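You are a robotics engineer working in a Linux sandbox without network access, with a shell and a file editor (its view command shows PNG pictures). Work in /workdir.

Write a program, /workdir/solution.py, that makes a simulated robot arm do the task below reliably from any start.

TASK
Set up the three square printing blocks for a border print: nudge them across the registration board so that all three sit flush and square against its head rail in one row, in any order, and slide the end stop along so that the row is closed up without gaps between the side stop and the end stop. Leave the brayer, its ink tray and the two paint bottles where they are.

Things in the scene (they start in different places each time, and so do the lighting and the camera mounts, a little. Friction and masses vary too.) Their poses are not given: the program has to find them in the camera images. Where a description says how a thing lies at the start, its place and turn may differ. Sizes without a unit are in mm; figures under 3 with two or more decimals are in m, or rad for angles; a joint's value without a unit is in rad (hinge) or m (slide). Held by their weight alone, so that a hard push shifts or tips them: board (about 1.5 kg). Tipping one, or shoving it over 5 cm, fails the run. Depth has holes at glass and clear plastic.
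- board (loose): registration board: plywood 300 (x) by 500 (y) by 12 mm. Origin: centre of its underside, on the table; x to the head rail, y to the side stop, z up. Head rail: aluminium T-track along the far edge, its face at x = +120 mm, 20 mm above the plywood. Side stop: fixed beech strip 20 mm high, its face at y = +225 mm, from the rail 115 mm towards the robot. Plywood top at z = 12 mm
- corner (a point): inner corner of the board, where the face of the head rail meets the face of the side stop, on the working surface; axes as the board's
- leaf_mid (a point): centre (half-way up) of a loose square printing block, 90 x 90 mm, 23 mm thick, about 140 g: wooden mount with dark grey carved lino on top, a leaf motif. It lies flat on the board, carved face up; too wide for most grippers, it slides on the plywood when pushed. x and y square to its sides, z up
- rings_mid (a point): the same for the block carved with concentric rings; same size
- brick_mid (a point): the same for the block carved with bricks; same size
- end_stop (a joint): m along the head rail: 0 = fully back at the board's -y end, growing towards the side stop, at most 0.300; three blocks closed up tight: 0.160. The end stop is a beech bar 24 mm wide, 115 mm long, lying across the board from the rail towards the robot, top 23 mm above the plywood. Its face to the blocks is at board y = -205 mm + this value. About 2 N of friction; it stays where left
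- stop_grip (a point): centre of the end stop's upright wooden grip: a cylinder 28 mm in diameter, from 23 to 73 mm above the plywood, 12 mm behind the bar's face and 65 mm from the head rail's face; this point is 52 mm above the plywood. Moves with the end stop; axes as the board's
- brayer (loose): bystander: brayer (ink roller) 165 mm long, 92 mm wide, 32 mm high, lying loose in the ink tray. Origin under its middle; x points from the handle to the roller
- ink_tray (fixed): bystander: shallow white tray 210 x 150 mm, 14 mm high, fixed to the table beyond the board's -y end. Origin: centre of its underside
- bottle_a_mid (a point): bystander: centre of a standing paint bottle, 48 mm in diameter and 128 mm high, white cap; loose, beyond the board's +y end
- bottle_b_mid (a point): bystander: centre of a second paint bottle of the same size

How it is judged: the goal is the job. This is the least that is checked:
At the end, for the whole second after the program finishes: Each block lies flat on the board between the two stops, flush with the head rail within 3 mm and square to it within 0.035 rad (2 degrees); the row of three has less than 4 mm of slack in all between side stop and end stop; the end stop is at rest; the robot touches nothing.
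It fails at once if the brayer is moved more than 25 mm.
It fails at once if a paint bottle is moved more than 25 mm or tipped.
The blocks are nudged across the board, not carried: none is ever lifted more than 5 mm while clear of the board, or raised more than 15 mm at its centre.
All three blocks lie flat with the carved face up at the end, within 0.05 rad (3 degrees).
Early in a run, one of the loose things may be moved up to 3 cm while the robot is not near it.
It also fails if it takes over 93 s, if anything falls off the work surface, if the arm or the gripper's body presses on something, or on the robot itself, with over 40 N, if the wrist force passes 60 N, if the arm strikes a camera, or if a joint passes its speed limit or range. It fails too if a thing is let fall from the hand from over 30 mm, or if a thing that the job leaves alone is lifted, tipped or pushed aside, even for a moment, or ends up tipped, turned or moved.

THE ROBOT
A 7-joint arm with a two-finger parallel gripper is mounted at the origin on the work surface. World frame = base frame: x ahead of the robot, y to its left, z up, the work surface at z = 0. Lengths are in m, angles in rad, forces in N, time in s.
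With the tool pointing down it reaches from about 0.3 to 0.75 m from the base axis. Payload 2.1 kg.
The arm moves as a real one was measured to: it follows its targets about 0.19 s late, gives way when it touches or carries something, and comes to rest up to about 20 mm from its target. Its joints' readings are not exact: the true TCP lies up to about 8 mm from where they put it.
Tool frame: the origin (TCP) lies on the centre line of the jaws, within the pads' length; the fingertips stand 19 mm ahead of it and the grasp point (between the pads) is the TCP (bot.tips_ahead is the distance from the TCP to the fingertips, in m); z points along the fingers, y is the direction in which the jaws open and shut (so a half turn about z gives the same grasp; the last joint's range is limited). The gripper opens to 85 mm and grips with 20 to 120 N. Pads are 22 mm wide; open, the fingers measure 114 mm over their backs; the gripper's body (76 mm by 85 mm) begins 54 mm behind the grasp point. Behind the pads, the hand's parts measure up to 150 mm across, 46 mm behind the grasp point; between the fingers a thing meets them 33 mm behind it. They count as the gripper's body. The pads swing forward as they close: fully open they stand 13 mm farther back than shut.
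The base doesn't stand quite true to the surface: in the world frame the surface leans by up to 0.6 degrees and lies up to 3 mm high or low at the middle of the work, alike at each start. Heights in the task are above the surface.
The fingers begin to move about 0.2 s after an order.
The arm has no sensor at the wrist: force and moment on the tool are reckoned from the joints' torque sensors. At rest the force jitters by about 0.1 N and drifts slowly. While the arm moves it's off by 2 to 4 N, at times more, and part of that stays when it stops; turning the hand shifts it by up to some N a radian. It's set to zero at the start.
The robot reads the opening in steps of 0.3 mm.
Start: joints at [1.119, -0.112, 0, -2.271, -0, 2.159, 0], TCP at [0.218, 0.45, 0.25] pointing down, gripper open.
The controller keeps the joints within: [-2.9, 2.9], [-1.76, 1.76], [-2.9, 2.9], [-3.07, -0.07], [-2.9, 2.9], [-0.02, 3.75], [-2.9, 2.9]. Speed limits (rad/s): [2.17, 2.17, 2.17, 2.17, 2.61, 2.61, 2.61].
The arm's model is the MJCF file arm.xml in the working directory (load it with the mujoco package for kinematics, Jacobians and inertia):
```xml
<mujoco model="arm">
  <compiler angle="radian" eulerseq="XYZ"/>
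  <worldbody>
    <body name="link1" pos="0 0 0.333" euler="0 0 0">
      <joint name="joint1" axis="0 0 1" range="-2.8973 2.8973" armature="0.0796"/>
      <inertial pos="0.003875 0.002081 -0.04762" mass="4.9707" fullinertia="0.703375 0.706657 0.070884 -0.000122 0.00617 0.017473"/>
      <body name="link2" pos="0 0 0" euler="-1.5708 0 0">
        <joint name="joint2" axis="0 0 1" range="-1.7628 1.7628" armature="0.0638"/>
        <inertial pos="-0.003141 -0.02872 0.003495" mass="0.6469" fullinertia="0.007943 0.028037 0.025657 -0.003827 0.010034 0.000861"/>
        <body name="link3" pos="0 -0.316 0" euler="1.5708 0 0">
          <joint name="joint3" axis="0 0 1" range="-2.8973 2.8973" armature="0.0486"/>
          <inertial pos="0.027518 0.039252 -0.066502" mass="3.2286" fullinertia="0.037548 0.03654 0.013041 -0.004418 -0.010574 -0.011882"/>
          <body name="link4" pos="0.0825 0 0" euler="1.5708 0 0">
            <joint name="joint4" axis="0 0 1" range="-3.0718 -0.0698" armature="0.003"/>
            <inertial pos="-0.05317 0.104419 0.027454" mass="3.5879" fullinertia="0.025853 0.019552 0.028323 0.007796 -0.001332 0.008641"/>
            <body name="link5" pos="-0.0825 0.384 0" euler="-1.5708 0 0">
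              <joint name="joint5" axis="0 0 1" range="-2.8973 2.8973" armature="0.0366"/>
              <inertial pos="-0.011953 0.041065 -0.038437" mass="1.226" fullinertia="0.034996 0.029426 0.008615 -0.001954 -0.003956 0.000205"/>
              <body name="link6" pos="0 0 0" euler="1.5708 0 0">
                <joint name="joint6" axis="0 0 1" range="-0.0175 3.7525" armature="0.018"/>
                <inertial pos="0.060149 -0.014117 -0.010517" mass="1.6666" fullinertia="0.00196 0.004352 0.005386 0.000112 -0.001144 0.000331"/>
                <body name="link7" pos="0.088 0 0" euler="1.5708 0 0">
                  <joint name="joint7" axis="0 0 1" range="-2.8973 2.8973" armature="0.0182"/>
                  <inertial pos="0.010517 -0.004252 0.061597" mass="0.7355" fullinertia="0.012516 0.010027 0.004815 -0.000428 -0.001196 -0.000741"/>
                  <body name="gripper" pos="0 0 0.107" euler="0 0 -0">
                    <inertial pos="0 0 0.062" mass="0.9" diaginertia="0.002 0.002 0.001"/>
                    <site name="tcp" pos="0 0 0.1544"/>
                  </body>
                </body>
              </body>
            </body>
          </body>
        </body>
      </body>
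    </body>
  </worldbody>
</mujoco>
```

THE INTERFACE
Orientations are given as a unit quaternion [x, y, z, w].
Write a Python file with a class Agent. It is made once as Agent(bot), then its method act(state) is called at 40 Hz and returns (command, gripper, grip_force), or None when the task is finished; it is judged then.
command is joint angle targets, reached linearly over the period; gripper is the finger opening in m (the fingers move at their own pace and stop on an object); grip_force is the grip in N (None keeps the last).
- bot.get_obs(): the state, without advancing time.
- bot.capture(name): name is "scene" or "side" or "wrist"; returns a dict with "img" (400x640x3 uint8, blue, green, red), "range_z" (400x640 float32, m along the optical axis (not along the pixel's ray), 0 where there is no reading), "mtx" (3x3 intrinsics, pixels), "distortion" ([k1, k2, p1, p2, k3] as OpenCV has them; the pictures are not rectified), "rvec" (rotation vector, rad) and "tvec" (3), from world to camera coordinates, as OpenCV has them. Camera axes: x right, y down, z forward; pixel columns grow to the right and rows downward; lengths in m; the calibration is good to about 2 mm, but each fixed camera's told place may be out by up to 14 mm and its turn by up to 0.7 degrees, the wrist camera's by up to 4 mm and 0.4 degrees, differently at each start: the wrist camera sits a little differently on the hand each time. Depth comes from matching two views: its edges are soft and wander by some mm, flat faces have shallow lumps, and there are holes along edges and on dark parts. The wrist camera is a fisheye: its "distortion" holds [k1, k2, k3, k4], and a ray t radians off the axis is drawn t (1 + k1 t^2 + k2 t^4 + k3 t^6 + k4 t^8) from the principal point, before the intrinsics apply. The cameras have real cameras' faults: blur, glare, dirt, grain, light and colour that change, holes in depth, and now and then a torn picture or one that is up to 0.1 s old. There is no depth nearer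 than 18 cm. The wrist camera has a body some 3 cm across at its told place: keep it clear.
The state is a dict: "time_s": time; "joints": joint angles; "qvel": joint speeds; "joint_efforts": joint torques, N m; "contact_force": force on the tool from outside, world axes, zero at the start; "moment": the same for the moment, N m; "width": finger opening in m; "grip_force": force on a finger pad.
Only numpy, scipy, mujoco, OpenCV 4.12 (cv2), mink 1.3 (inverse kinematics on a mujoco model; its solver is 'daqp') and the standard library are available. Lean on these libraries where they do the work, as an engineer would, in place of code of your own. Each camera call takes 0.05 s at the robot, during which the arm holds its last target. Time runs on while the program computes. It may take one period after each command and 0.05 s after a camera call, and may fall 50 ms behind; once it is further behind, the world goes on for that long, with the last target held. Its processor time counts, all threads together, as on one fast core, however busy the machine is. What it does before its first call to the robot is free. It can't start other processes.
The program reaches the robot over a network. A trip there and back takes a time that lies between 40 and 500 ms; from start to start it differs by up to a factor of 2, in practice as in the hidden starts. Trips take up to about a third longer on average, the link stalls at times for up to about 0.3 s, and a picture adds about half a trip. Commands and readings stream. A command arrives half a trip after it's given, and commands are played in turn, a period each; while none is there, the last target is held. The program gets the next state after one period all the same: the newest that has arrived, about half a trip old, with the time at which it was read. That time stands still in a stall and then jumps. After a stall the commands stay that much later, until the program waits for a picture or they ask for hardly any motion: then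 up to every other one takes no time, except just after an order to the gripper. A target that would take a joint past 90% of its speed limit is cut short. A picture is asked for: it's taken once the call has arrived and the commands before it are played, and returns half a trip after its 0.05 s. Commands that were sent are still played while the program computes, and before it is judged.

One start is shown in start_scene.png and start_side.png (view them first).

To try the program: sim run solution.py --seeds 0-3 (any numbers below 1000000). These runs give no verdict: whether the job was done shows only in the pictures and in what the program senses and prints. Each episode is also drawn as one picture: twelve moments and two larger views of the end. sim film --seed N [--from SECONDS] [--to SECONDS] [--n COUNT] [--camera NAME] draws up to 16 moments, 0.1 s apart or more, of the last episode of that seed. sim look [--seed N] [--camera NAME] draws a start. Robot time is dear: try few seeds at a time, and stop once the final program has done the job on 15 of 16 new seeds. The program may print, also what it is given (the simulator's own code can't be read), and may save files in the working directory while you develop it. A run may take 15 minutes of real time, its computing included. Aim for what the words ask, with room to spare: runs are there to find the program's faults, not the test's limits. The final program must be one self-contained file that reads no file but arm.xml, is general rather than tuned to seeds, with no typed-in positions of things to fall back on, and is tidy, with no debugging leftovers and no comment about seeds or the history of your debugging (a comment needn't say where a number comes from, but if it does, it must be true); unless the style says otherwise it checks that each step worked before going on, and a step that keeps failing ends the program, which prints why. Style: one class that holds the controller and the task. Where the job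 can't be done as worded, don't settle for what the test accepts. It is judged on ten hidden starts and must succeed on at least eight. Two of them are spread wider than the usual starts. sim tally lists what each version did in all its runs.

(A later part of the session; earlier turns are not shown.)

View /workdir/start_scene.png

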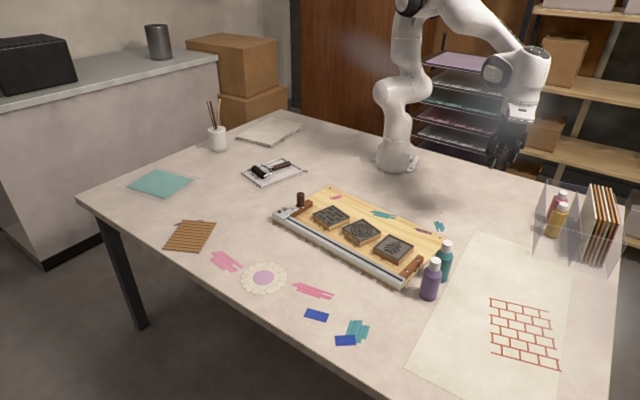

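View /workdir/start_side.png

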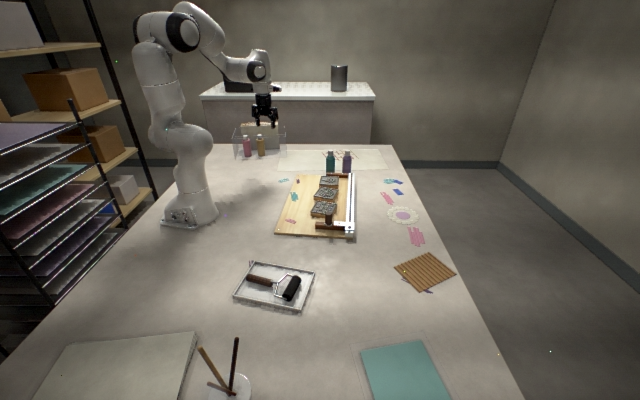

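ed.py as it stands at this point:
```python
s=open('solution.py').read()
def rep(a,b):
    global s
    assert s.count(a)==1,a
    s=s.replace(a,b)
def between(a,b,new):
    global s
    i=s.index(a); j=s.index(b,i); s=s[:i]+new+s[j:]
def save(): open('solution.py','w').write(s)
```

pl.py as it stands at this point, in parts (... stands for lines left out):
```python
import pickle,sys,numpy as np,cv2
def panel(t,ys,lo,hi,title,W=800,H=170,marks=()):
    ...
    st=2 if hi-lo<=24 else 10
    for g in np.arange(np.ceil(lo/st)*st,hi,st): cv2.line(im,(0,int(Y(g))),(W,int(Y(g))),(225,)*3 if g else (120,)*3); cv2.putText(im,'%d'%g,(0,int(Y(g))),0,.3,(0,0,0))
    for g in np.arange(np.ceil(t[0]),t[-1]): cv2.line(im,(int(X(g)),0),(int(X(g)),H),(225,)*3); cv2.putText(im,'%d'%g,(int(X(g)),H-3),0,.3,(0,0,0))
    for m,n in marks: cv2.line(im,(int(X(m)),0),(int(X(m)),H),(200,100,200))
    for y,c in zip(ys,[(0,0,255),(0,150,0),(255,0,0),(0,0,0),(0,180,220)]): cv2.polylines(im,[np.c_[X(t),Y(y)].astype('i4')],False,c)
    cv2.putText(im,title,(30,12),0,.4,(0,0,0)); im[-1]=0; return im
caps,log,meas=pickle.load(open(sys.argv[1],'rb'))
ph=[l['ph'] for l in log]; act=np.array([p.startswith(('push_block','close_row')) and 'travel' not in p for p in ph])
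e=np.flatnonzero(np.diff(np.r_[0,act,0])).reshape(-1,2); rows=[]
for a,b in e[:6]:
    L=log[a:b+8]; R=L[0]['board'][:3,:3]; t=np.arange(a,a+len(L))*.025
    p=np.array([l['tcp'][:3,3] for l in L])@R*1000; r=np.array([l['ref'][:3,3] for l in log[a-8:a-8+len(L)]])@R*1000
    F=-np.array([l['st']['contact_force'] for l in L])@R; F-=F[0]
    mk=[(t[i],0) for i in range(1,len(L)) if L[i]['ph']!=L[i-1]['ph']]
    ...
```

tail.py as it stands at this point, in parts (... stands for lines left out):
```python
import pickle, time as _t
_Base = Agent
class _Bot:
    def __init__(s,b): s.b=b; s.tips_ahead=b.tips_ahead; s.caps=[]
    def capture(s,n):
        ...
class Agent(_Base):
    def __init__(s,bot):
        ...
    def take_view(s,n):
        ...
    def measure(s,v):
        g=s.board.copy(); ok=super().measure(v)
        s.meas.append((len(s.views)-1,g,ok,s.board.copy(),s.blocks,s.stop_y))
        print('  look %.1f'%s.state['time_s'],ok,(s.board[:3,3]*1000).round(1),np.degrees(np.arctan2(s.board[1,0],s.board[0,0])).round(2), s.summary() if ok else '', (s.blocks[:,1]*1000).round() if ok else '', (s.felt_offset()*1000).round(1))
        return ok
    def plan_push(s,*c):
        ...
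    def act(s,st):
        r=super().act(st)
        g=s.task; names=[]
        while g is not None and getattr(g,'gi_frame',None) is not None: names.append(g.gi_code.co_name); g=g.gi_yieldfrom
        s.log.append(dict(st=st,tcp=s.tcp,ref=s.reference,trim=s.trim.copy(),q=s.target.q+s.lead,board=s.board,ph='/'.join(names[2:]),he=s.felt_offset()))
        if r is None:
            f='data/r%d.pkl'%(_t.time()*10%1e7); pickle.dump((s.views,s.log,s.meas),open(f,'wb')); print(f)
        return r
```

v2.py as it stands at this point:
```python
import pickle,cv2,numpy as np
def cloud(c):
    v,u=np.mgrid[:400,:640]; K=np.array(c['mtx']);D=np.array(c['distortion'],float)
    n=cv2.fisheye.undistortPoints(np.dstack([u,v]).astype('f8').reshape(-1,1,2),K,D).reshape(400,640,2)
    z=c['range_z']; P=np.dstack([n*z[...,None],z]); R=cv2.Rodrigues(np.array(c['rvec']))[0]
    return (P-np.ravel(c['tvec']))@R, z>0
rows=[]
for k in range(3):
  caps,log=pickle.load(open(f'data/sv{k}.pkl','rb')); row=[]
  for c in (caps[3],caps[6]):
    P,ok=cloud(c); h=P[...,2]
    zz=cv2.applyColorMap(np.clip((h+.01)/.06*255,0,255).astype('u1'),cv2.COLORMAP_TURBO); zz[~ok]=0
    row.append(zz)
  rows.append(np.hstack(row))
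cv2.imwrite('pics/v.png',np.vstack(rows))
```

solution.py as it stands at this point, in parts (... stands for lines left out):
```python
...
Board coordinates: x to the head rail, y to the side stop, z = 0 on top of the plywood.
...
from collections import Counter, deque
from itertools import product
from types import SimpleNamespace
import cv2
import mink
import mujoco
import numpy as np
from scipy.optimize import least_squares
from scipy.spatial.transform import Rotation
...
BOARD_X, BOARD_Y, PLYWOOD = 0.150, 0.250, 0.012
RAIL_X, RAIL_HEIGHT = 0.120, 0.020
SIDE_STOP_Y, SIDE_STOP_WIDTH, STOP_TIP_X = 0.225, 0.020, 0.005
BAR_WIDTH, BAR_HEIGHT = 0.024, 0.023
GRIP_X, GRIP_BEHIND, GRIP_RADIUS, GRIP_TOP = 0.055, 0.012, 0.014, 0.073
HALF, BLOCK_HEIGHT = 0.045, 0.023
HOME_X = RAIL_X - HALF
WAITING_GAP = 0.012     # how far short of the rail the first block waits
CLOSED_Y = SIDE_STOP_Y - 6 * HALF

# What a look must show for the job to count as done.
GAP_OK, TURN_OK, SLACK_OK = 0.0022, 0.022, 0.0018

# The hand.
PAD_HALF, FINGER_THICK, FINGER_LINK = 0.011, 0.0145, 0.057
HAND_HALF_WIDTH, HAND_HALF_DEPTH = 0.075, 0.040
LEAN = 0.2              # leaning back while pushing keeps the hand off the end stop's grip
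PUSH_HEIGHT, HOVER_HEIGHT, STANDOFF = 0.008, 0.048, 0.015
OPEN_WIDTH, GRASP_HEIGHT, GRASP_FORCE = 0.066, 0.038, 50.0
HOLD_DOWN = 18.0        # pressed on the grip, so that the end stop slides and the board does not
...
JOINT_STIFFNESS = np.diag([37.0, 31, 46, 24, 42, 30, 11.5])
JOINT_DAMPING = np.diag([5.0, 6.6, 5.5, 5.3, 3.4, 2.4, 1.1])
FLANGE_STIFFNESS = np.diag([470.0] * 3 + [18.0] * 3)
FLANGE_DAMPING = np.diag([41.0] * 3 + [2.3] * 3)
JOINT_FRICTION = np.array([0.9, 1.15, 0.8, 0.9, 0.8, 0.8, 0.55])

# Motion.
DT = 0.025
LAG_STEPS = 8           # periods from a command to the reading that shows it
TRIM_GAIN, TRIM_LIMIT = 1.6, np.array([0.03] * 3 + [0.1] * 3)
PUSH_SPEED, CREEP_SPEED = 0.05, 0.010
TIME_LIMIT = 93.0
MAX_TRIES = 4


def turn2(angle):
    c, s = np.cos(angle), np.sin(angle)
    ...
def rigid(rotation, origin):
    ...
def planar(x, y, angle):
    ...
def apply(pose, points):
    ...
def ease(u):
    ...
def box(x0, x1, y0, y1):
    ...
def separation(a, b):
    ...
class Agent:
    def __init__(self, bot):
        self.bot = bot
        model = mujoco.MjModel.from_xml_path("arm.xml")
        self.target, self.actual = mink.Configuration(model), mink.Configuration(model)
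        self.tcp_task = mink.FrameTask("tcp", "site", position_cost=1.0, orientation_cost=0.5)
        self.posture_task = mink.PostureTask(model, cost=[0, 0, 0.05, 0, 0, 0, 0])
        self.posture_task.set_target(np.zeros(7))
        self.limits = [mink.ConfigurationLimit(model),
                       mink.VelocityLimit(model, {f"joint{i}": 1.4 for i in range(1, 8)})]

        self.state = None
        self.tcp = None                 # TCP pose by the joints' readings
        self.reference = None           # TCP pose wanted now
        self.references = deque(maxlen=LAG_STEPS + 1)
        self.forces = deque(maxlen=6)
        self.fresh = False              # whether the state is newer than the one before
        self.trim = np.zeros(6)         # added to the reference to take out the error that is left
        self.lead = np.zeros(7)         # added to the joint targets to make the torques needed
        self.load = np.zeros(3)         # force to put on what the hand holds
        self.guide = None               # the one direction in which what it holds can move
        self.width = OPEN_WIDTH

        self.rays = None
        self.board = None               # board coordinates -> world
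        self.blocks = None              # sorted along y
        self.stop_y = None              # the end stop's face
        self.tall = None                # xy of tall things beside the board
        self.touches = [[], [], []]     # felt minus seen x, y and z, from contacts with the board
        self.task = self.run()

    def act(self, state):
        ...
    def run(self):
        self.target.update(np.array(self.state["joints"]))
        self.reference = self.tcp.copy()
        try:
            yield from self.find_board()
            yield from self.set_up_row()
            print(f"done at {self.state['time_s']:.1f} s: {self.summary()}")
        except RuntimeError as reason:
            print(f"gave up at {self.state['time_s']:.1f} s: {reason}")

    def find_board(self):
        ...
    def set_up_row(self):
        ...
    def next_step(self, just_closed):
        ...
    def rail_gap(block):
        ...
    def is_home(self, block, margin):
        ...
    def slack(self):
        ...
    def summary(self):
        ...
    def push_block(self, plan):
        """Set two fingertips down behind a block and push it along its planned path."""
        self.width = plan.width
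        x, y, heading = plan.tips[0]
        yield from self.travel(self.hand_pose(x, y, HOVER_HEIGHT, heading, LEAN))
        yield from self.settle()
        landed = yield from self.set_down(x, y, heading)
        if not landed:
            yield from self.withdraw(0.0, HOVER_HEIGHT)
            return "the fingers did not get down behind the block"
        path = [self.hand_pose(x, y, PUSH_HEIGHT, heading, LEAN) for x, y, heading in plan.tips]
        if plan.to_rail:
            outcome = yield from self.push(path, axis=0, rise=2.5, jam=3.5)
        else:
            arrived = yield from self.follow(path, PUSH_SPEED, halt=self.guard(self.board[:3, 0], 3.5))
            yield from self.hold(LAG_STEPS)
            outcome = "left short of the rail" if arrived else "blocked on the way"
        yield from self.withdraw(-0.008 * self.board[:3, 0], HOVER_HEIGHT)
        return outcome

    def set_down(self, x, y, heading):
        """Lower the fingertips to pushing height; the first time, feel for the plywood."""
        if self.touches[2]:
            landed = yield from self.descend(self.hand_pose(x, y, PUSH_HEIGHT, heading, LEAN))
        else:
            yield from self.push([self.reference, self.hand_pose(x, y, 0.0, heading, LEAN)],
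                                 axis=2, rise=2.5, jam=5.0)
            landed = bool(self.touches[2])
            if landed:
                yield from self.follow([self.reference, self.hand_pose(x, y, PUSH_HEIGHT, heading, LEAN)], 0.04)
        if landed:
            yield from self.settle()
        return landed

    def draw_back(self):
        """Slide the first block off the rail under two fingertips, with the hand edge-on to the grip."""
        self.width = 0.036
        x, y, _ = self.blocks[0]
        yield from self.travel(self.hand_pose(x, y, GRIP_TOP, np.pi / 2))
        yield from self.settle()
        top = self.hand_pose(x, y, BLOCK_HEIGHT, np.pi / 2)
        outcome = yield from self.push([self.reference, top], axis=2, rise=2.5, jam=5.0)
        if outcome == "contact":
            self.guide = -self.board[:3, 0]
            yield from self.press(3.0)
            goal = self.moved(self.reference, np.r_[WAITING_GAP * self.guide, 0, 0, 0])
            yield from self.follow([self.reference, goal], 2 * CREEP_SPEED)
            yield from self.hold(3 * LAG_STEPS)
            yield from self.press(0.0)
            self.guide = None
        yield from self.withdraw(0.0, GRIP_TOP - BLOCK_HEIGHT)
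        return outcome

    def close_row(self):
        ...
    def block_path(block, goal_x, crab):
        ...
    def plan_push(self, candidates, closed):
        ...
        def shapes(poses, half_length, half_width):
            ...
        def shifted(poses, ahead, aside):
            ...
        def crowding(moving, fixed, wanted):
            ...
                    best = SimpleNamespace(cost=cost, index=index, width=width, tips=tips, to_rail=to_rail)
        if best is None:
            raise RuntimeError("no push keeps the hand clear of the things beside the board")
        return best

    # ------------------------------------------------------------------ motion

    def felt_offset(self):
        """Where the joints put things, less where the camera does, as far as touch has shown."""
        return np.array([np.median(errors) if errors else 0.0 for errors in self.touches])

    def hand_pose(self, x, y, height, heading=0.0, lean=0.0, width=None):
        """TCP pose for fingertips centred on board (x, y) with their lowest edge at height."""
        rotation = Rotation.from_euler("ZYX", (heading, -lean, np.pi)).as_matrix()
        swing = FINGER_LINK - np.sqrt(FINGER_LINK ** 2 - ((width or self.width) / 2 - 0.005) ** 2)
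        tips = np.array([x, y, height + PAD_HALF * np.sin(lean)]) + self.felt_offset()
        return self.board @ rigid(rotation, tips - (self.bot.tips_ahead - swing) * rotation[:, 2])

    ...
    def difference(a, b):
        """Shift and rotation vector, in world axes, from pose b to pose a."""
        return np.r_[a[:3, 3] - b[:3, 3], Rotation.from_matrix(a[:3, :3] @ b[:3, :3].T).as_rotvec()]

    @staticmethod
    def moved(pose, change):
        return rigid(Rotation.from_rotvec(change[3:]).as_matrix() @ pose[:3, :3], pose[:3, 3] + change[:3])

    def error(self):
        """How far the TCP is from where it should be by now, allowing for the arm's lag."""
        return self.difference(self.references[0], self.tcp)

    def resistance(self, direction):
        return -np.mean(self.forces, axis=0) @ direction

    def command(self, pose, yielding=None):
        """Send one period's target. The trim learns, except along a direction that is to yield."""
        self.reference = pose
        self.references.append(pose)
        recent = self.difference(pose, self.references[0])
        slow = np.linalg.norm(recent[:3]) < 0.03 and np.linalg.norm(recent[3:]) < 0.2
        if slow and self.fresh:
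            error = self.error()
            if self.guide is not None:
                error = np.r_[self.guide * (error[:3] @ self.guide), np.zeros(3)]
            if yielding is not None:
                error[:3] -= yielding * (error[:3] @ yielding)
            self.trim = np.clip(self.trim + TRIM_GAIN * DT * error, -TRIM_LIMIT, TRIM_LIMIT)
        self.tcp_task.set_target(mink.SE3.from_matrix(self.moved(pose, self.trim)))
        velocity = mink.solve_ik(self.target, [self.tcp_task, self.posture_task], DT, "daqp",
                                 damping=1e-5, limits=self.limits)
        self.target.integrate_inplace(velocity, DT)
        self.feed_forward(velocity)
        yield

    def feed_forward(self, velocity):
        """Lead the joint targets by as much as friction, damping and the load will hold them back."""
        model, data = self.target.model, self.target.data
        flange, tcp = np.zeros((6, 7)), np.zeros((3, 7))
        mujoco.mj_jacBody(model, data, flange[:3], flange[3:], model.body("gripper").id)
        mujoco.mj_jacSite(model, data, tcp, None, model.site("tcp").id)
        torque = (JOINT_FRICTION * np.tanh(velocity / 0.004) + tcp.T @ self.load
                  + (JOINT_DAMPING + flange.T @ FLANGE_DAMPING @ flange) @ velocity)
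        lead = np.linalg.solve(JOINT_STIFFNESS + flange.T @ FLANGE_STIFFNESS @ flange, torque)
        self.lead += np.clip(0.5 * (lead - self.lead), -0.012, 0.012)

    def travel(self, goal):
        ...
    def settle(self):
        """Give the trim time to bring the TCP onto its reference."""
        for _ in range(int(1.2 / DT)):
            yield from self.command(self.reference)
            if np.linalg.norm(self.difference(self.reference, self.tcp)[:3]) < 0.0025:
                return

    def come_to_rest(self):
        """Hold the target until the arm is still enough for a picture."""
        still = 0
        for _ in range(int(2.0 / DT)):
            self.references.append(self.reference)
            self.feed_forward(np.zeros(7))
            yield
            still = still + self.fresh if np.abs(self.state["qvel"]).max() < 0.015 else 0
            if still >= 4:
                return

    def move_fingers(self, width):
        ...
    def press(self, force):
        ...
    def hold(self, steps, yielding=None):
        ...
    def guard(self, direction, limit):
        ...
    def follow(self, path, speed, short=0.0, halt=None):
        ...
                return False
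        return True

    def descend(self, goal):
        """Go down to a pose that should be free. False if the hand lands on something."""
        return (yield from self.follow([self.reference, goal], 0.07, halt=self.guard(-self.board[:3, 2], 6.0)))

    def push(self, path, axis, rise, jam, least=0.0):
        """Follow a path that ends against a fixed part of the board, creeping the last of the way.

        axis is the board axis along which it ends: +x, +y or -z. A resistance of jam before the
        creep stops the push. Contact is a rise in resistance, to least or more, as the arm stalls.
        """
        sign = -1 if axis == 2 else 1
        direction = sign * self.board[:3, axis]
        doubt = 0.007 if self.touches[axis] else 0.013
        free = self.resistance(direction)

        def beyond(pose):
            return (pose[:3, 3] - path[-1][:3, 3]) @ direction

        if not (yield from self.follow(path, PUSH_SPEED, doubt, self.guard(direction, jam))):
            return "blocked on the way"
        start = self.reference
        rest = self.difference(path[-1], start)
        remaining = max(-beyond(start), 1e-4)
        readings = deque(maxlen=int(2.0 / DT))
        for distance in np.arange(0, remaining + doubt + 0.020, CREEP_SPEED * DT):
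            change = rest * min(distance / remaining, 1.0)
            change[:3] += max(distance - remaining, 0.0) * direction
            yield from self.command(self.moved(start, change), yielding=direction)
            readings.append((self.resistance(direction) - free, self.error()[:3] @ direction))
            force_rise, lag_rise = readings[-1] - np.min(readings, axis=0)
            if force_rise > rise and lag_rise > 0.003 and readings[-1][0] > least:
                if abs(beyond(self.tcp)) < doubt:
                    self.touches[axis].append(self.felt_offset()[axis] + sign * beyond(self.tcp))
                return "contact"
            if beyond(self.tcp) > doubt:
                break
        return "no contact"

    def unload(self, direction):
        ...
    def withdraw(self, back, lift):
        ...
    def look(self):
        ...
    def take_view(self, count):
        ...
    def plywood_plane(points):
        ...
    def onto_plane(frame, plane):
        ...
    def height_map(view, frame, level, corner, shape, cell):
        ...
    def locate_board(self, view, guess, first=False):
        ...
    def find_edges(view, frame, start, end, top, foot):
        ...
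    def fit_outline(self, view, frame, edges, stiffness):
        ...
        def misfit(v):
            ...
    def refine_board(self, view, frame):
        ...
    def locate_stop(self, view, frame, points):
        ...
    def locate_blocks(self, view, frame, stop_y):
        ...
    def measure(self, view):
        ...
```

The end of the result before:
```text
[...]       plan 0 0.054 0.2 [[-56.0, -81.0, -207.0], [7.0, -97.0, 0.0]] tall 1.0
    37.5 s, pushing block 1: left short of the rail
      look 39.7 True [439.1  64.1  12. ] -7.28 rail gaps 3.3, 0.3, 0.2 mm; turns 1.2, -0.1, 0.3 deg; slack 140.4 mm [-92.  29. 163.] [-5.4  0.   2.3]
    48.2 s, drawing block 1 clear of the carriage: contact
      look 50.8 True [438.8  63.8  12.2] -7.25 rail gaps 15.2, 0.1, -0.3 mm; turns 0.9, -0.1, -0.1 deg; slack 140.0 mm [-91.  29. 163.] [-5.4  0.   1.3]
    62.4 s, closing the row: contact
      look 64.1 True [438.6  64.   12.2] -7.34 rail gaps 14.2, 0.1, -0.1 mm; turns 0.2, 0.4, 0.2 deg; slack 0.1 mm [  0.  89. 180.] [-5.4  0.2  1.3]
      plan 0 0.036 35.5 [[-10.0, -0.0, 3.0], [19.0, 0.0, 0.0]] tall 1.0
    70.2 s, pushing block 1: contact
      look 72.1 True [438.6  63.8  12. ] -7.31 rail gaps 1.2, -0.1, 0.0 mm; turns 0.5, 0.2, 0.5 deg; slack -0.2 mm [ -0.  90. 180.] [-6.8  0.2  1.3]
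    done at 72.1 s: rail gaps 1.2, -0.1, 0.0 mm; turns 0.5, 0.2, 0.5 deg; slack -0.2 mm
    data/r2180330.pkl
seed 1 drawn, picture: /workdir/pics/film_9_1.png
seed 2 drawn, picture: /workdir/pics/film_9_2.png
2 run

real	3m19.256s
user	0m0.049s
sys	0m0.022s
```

```bash
cd /workdir; sed -i "s/('push_block','close_row')/('push_block','close_row','draw_back')/" pl.py; python pl.py data/r2180188.pkl pics/a.png; python pl.py data/r2180330.pkl pics/b.png
```

View /workdir/pics/a.png

View /workdir/pics/b.png

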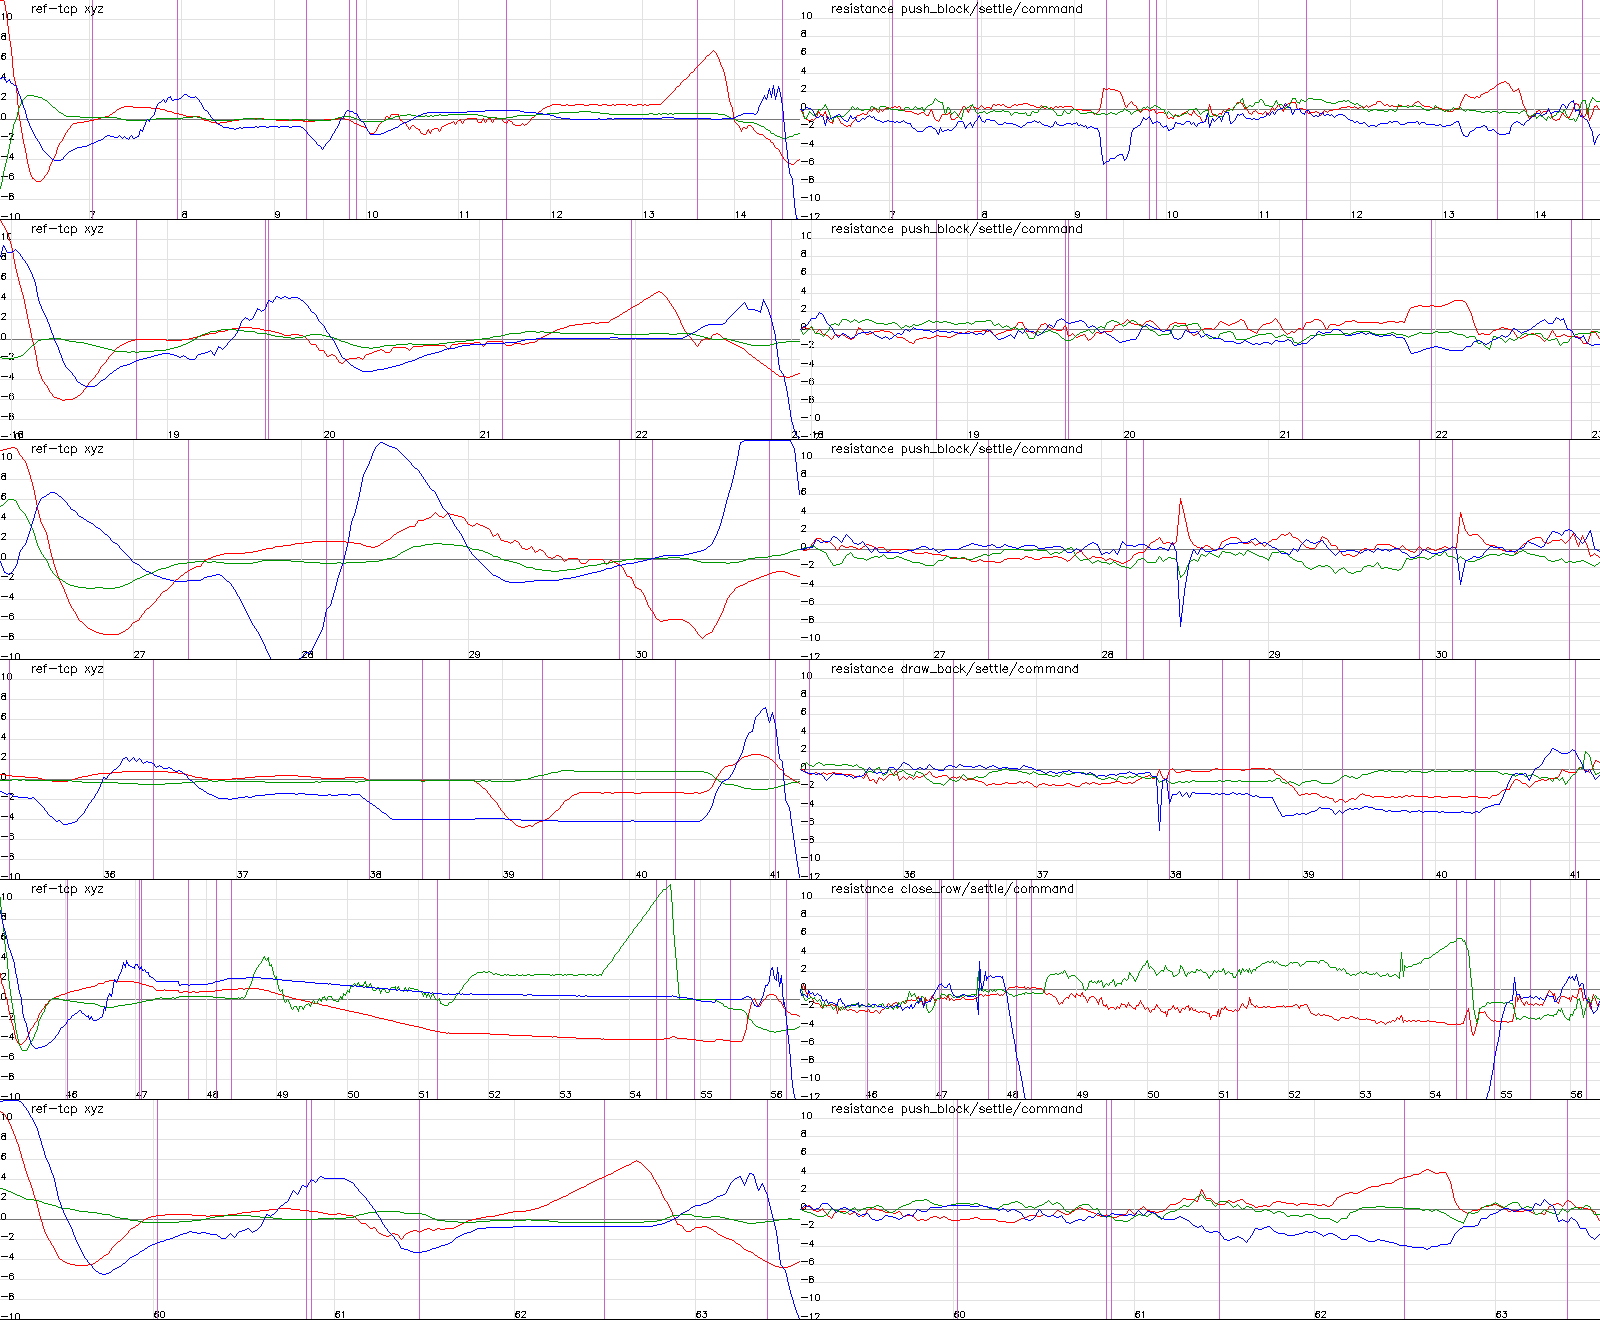

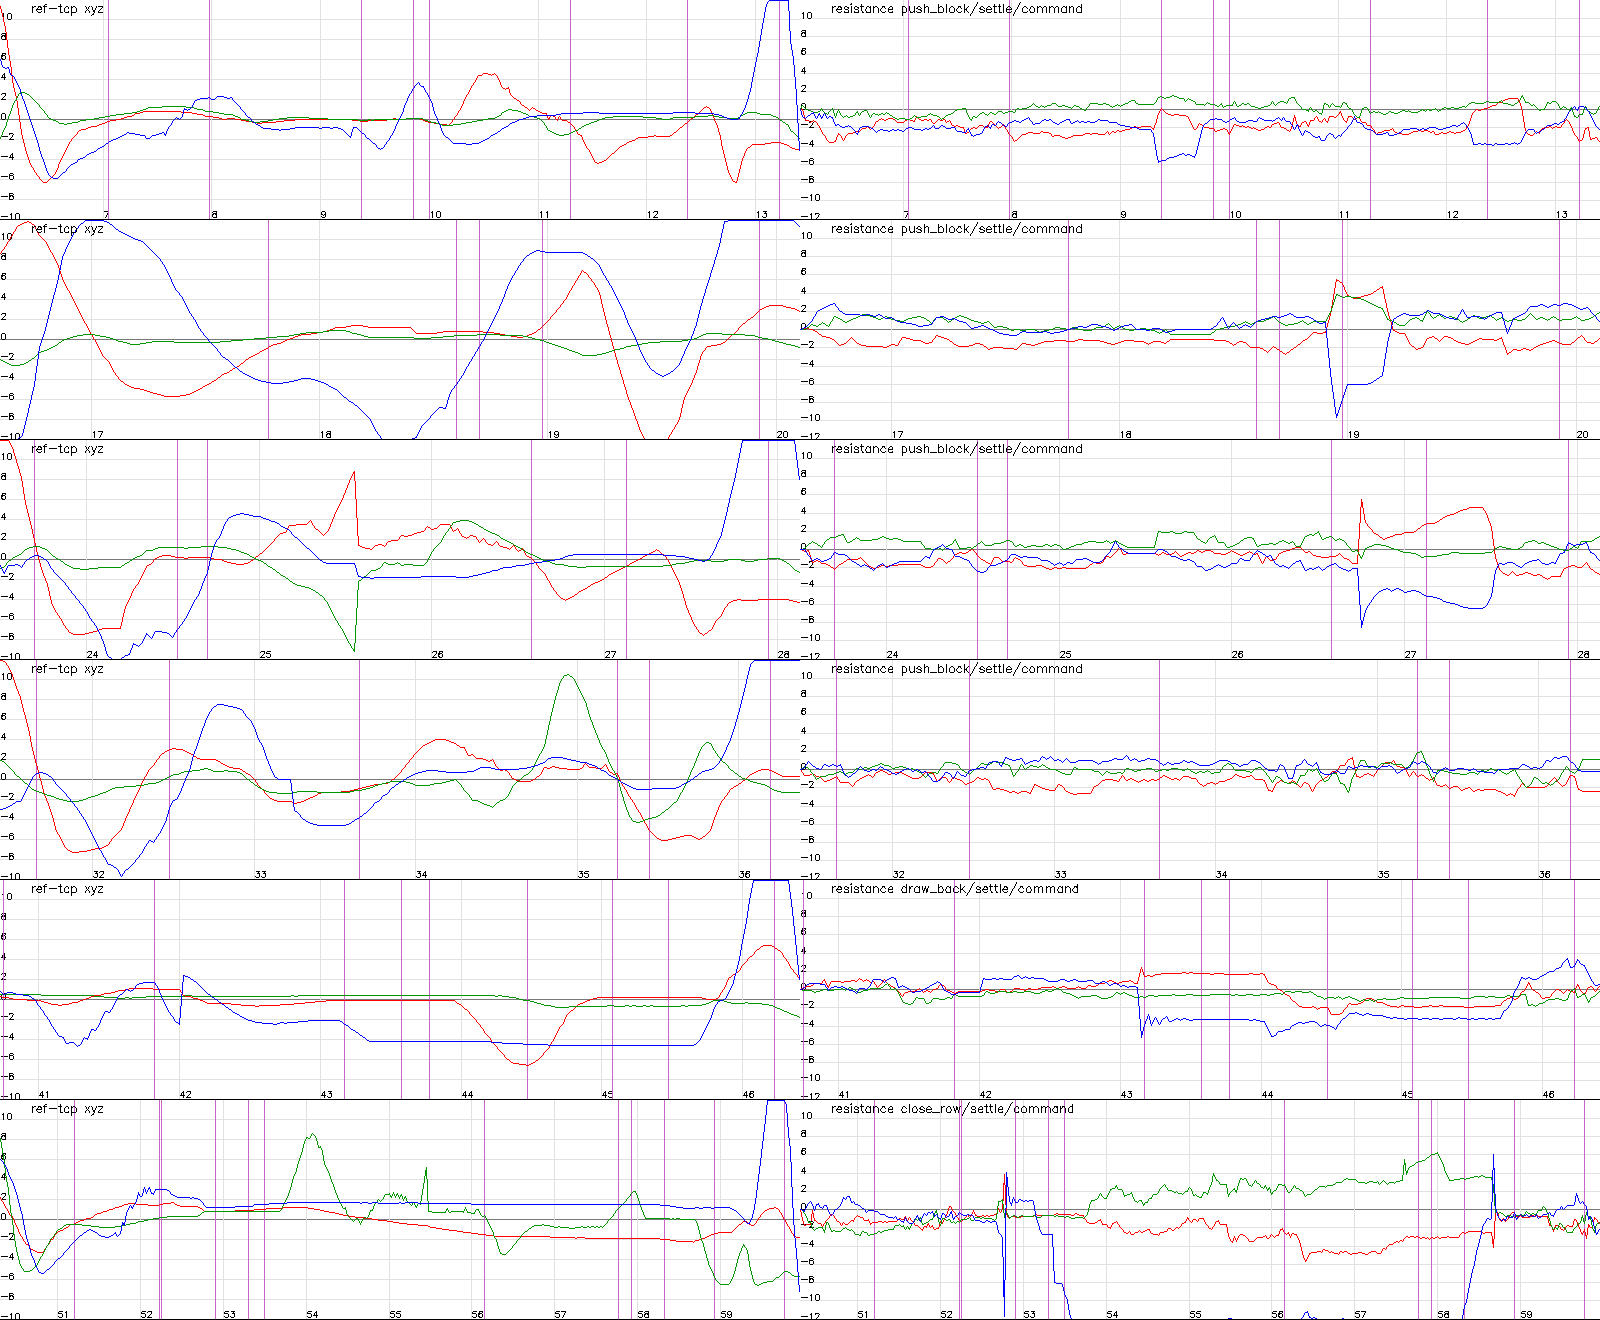

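```bash
cd /workdir; python - <<'E'
from ed import *
rep("WAITING_GAP = 0.012","WAITING_GAP = 0.015")
rep('''LAG_STEPS = 8           # periods from a command to the reading that shows it
''','''LAG_STEPS = 8           # periods from a command to the reading that shows it
STALL_STEPS = 14        # and how many more after the link has stalled
''')
rep("deque(maxlen=LAG_STEPS + 1)","deque(maxlen=LAG_STEPS + STALL_STEPS + 1)     # newest first")
rep("self.touches = [[], [], []]     # felt minus seen x, y and z, from contacts with the board","self.touches = [[], [], []]     # for each board axis: (y, felt minus seen) at contacts")
rep('''        self.load = np.zeros(3) ''','''        self.velocity = np.zeros(7)     # of the joint targets
        self.load = np.zeros(3) ''')
rep('''        self.reference = self.tcp.copy()
''','''        self.reference = self.tcp.copy()
        self.references.extend([self.reference] * self.references.maxlen)
''')
between('    def felt_offset','    def hand_pose','''    def felt_offset(self, axis, y):
        """Where the joints put things, less where the camera does, along a board axis at y.

        It is taken to be linear in y and fitted to the contacts so far. Returns it and its
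        standard deviation.
        """
        places, errors = np.reshape(self.touches[axis], (-1, 2)).T
        design, noise = np.c_[np.ones(len(places)), places], 0.001
        covariance = np.linalg.inv(np.diag([0.007 ** -2, 0.025 ** -2]) + design.T @ design / noise ** 2)
        here = np.array([1.0, y])
        return here @ covariance @ design.T @ errors / noise ** 2, np.sqrt(here @ covariance @ here)

''')
rep("np.sin(lean)]) + self.felt_offset()","np.sin(lean)]) + [self.felt_offset(axis, y)[0] for axis in range(3)]")
between('    def error(self)','    def resistance','''    def tracking_error(self):
        """From the TCP to the nearest of the references that the arm may have got to by now."""
        due = np.array(self.references)[LAG_STEPS:]
        nearest = np.argmin(np.linalg.norm(due[:, :3, 3] - self.tcp[:3, 3], axis=1))
        return self.difference(due[nearest], self.tcp)

''')
rep('''        self.references.append(pose)
        recent = self.difference(pose, self.references[0])
        slow = np.linalg.norm(recent[:3]) < 0.03 and np.linalg.norm(recent[3:]) < 0.2
        if slow and self.fresh:
            error = self.error()
''','''        self.references.appendleft(pose)
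        recent = self.difference(pose, self.references[-1])
        slow = np.linalg.norm(recent[:3]) < 0.045 and np.linalg.norm(recent[3:]) < 0.3
        if slow and self.fresh:
            error = self.tracking_error()
''')
rep("self.references.append(self.reference)","self.references.appendleft(self.reference)")
rep('''            readings.append((self.resistance(direction) - free, self.error()[:3] @ direction))
''','''            readings.append((self.resistance(direction) - free, beyond(self.reference) - beyond(self.tcp)))
''')
rep('''        flange, tcp = np.zeros((6, 7)), np.zeros((3, 7))
''','''        flange, tcp, inertial = np.zeros((6, 7)), np.zeros((3, 7)), np.zeros(7)
        mujoco.mj_forward(model, data)
        mujoco.mj_mulM(model, data, inertial, (velocity - self.velocity) / DT)
        self.velocity = velocity
''')
rep("+ tcp.T @ self.load\n","+ tcp.T @ self.load + inertial\n")
rep("as much as friction, damping and the load will","as much as friction, damping, inertia and the load will")
rep('''            if np.linalg.norm(self.difference(self.reference, self.tcp)[:3]) < 0.0025:
                return
''','''            near = np.linalg.norm(self.reference[:3, 3] - self.tcp[:3, 3]) < 0.003
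            if near and np.abs(self.state["qvel"]).max() < 0.04:
                return
''')
rep("for _ in range(int(1.2 / DT)):","for _ in range(int(1.5 / DT)):")
between('        """Lower the fingertips to pushing','    def draw_back','''        """Lower the fingertips to pushing height, feeling for the plywood where its height is unsure."""
        if self.felt_offset(2, y)[1] > 0.0025:
            surface = self.hand_pose(x, y, 0.0, heading, LEAN)
            if (yield from self.push([self.reference, surface], axis=2, rise=2.5, jam=5.0)) != "contact":
                return False
            yield from self.follow([self.reference, self.hand_pose(x, y, PUSH_HEIGHT, heading, LEAN)], 0.04)
        elif not (yield from self.descend(self.hand_pose(x, y, PUSH_HEIGHT, heading, LEAN))):
            return False
        yield from self.settle()
        return True

''')
rep("push([self.reference, top], axis=2, rise=2.5, jam=5.0)","push([self.reference, top], axis=2, rise=2.5, jam=5.0, learn=False)")
rep("def push(self, path, axis, rise, jam, least=0.0):","def push(self, path, axis, rise, jam, least=0.0, learn=True):")
rep('''as the arm stalls.
''','''as the arm stalls.
        With learn, the place of the contact goes into the felt offset.
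''')
rep('''        doubt = 0.007 if self.touches[axis] else 0.013
''','''        y = apply(np.linalg.inv(self.board), path[-1][:3, 3])[1]
        offset, deviation = self.felt_offset(axis, y)
        doubt = 0.006 + deviation
''')
rep('''                if abs(beyond(self.tcp)) < doubt:
                    self.touches[axis].append(self.felt_offset()[axis] + sign * beyond(self.tcp))
''','''                if beyond(self.tcp) < -doubt:
                    return "contact too early"
                if learn:
                    self.touches[axis].append((y, offset + sign * beyond(self.tcp)))
''')
rep('''            if beyond(self.tcp) > doubt:
''','''            if beyond(self.tcp) > doubt + 0.002:
''')
rep('''            yield from self.hold(LAG_STEPS)
            outcome = "left''','''            yield from self.hold(LAG_STEPS, yielding=self.board[:3, 0])
            outcome = "left''')
save()
t=open('tail.py').read()
t=t.replace("(s.felt_offset()*1000).round(1)","[(np.array(t)*1000).round(1).tolist() for t in s.touches]").replace(",he=s.felt_offset()","")
open('tail.py','w').write(t)
E
cat solution.py tail.py > dev.py; time sim run dev.py --seeds 2-4
```

```text
seed 2: ran (57.94 s, 0.56 s of it while the program computed)
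  peaks (forces smoothed over 0.04 s; joint_speed as a share of its limit): {'wrist_N': 19.25, 'joint_speed': 0.62}
  printed:
      look 4.3 True [438.2  64.1  12.1] -7.27 rail gaps 70.9, 82.0, 55.9 mm; turns -11.8, -14.6, 4.3 deg; slack 140.1 mm [-95.  33. 162.] [[], [], []]
      plan 2 0.054 -0.3 [[-48.0, 157.0, 76.0], [19.0, 163.0, 0.0]] tall 1.0
    13.5 s, pushing block 3: contact
      look 15.3 True [438.3  63.9  12.1] -7.26 rail gaps 70.9, 82.0, -0.1 mm; turns -11.9, -15.3, -0.3 deg; slack 140.2 mm [-96.  33. 163.] [[[162.6, -4.3]], [], [[156.4, 2.2]]]
      plan 1 0.054 -0.1 [[-63.0, 51.0, -267.0], [19.0, 30.0, 0.0]] tall 1.0
    22.3 s, pushing block 2: contact
      look 23.9 True [438.7  64.   12.1] -7.28 rail gaps 71.5, 0.6, 0.0 mm; turns -12.2, -0.4, -0.1 deg; slack 140.3 mm [-96.  30. 164.] [[[162.6, -4.3], [29.6, -6.8]], [], [[156.4, 2.2]]]
      plan 0 0.054 0.2 [[-56.0, -81.0, -213.0], [4.0, -97.0, 0.0]] tall 1.0
    32.4 s, pushing block 1: left short of the rail
      look 34.2 True [438.4  64.3  12.1] -7.31 rail gaps 14.4, -0.1, -0.1 mm; turns -0.4, -0.0, -0.4 deg; slack 140.5 mm [-94.  30. 164.] [[[162.6, -4.3], [29.6, -6.8]], [], [[156.4, 2.2], [-80.0, 1.1]]]
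    46.7 s, closing the row: contact
      look 48.2 True [438.4  64.   12.2] -7.37 rail gaps 14.5, 0.2, 0.1 mm; turns 0.1, 0.7, 0.6 deg; slack 0.5 mm [  0.  89. 180.] [[[162.6, -4.3], [29.6, -6.8]], [[-57.0, -0.0]], [[156.4, 2.2], [-80.0, 1.1]]]
      plan 0 0.036 36.1 [[-10.0, 0.0, 2.0], [19.0, 0.0, 0.0]] tall 1.0
    54.3 s, pushing block 1: contact
      look 55.8 True [438.4  63.7  12.1] -7.35 rail gaps 0.9, 0.4, 0.7 mm; turns 0.3, -0.7, 0.9 deg; slack 0.4 mm [ -0.  90. 180.] [[[162.6, -4.3], [29.6, -6.8], [0.2, -7.6]], [[-57.0, -0.0]], [[156.4, 2.2], [-80.0, 1.1]]]
    done at 55.8 s: rail gaps 0.9, 0.4, 0.7 mm; turns 0.3, -0.7, 0.9 deg; slack 0.4 mm
    data/r2182865.pkl
seed 3: ran (56.51 s, 0.3 s of it while the program computed)
  peaks (forces smoothed over 0.04 s; joint_speed as a share of its limit): {'wrist_N': 20.08, 'joint_speed': 0.65}
  printed:
      look 4.0 True [520.4  29.2  14. ] -4.43 rail gaps 48.1, 70.0, 49.7 mm; turns -12.3, 10.8, -13.2 deg; slack 152.2 mm [-99.  34. 161.] [[], [], []]
      plan 2 0.054 -0.3 [[-33.0, 177.0, -230.0], [19.0, 159.0, 0.0]] tall 1.0
    13.5 s, pushing block 3: contact
      look 15.2 True [520.1  28.6  13.9] -4.49 rail gaps 47.8, 69.7, 0.5 mm; turns -12.2, 10.7, 0.4 deg; slack 151.3 mm [-98.  34. 161.] [[[159.1, -0.1]], [], [[177.8, 1.8]]]
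      plan 1 0.054 -0.1 [[-56.0, 21.0, 188.0], [19.0, 36.0, 0.0]] tall 1.0
    24.6 s, pushing block 2: contact
      look 26.1 True [520.   28.7  13.8] -4.48 rail gaps 47.9, 0.2, 0.1 mm; turns -12.2, -0.1, -0.1 deg; slack 151.1 mm [-98.  37. 161.] [[[159.1, -0.1], [36.2, -2.5]], [], [[177.8, 1.8], [20.5, 0.7]]]
      plan 0 0.054 0.2 [[-33.0, -83.0, -213.0], [4.0, -100.0, 0.0]] tall 1.0
    31.3 s, pushing block 1: left short of the rail
      look 33.0 True [520.3  29.1  13.9] -4.41 rail gaps 14.6, 0.6, -0.1 mm; turns 1.9, -0.2, 0.1 deg; slack 151.9 mm [-99.  37. 161.] [[[159.1, -0.1], [36.2, -2.5]], [], [[177.8, 1.8], [20.5, 0.7]]]
    45.7 s, closing the row: contact
      look 47.1 True [520.4  29.1  14. ] -4.46 rail gaps 12.2, 0.4, 0.2 mm; turns 0.2, -0.8, 0.6 deg; slack 0.6 mm [ -1.  91. 180.] [[[159.1, -0.1], [36.2, -2.5]], [[-57.0, 2.4]], [[177.8, 1.8], [20.5, 0.7]]]
      plan 0 0.036 32.4 [[-8.0, -1.0, 4.0], [19.0, -1.0, 0.0]] tall 1.0
    53.0 s, pushing block 1: contact
      look 54.5 True [520.2  29.   13.9] -4.48 rail gaps 1.5, 0.9, 0.2 mm; turns -0.8, -1.0, 0.1 deg; slack 1.0 mm [  0.  90. 180.] [[[159.1, -0.1], [36.2, -2.5], [1.7, -4.0]], [[-57.0, 2.4]], [[177.8, 1.8], [20.5, 0.7]]]
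    done at 54.5 s: rail gaps 1.5, 0.9, 0.2 mm; turns -0.8, -1.0, 0.1 deg; slack 1.0 mm
    data/r2182832.pkl
seed 4: ran (58.6 s, 0.37 s of it while the program computed)
  peaks (forces smoothed over 0.04 s; joint_speed as a share of its limit): {'wrist_N': 20.2, 'joint_speed': 0.62}
  printed:
      look 4.3 True [560.   -7.1   8.3] -7.19 rail gaps 62.5, 40.6, 60.7 mm; turns -1.0, -4.4, -11.5 deg; slack 132.4 mm [-94.  31. 158.] [[], [], []]
      plan 2 0.054 -0.3 [[-46.0, 172.0, -201.0], [19.0, 156.0, 0.0]] tall 1.0
    13.7 s, pushing block 3: contact
      look 15.4 True [560.4  -7.3   8.2] -7.24 rail gaps 62.1, 41.1, 1.5 mm; turns -0.4, -4.7, 0.4 deg; slack 133.3 mm [-94.  31. 157.] [[[155.8, 1.0]], [], [[172.3, 7.4]]]
      plan 1 0.054 -0.1 [[-33.0, 37.0, -81.0], [19.0, 31.0, 0.0]] tall 1.0
    24.0 s, pushing block 2: contact
      look 25.6 True [559.8  -7.3   7.9] -7.25 rail gaps 62.0, 0.3, 1.1 mm; turns -0.5, 0.1, -0.2 deg; slack 133.3 mm [-94.  32. 158.] [[[155.8, 1.0], [30.7, -2.5]], [], [[172.3, 7.4], [37.2, 5.8]]]
      plan 0 0.054 0.2 [[-58.0, -93.0, -9.0], [4.0, -94.0, 0.0]] tall 1.0
    31.4 s, pushing block 1: left short of the rail
      look 33.1 True [559.8  -7.2   8. ] -7.2 rail gaps 14.4, 0.3, 0.6 mm; turns 0.1, -0.4, 0.1 deg; slack 133.4 mm [-92.  32. 157.] [[[155.8, 1.0], [30.7, -2.5]], [], [[172.3, 7.4], [37.2, 5.8]]]
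    46.9 s, closing the row: contact
      look 48.4 True [560.5  -7.8   8.3] -7.21 rail gaps 14.0, 0.6, 0.9 mm; turns 0.2, 0.6, 0.7 deg; slack 1.5 mm [  1.  89. 180.] [[[155.8, 1.0], [30.7, -2.5]], [[-57.0, 2.6]], [[172.3, 7.4], [37.2, 5.8]]]
      plan 0 0.036 32.7 [[-10.0, 1.0, 3.0], [19.0, 1.0, 0.0]] tall 1.0
    54.8 s, pushing block 1: contact
      look 56.3 True [560.3  -7.7   8.2] -7.28 rail gaps 1.2, 0.9, 1.2 mm; turns -0.1, 0.6, 0.1 deg; slack 1.6 mm [ -2.  90. 180.] [[[155.8, 1.0], [30.7, -2.5], [3.6, -3.3]], [[-57.0, 2.6]], [[172.3, 7.4], [37.2, 5.8]]]
    done at 56.3 s: rail gaps 1.2, 0.9, 1.2 mm; turns -0.1, 0.6, 0.1 deg; slack 1.6 mm
    data/r2182897.pkl
seed 2 drawn, picture: /workdir/pics/film_12_2.png
seed 3 drawn, picture: /workdir/pics/film_12_3.png
seed 4 drawn, picture: /workdir/pics/film_12_4.png
3 run

real	3m1.228s
user	0m0.052s
sys	0m0.029s
```

```bash
cd /workdir; python pl.py data/r2182897.pkl pics/a.png; cat > ends.py <<'E'
import cv2,sys
ims=[]
for f in sys.argv[1:]:
    im=cv2.resize(cv2.imread(f)[785:945,160:510],None,fx=2.2,fy=2.2,interpolation=cv2.INTER_CUBIC); cv2.putText(im,f[5:],(5,20),0,.6,(0,0,255)); ims.append(im)
if len(ims)%2: ims.append(ims[0]*0)
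cv2.imwrite('pics/v.png',cv2.vconcat([cv2.hconcat(ims[i:i+2]) for i in range(0,len(ims),2)]))
E
python ends.py pics/film_12_*
```

View /workdir/pics/a.png

View /workdir/pics/v.png

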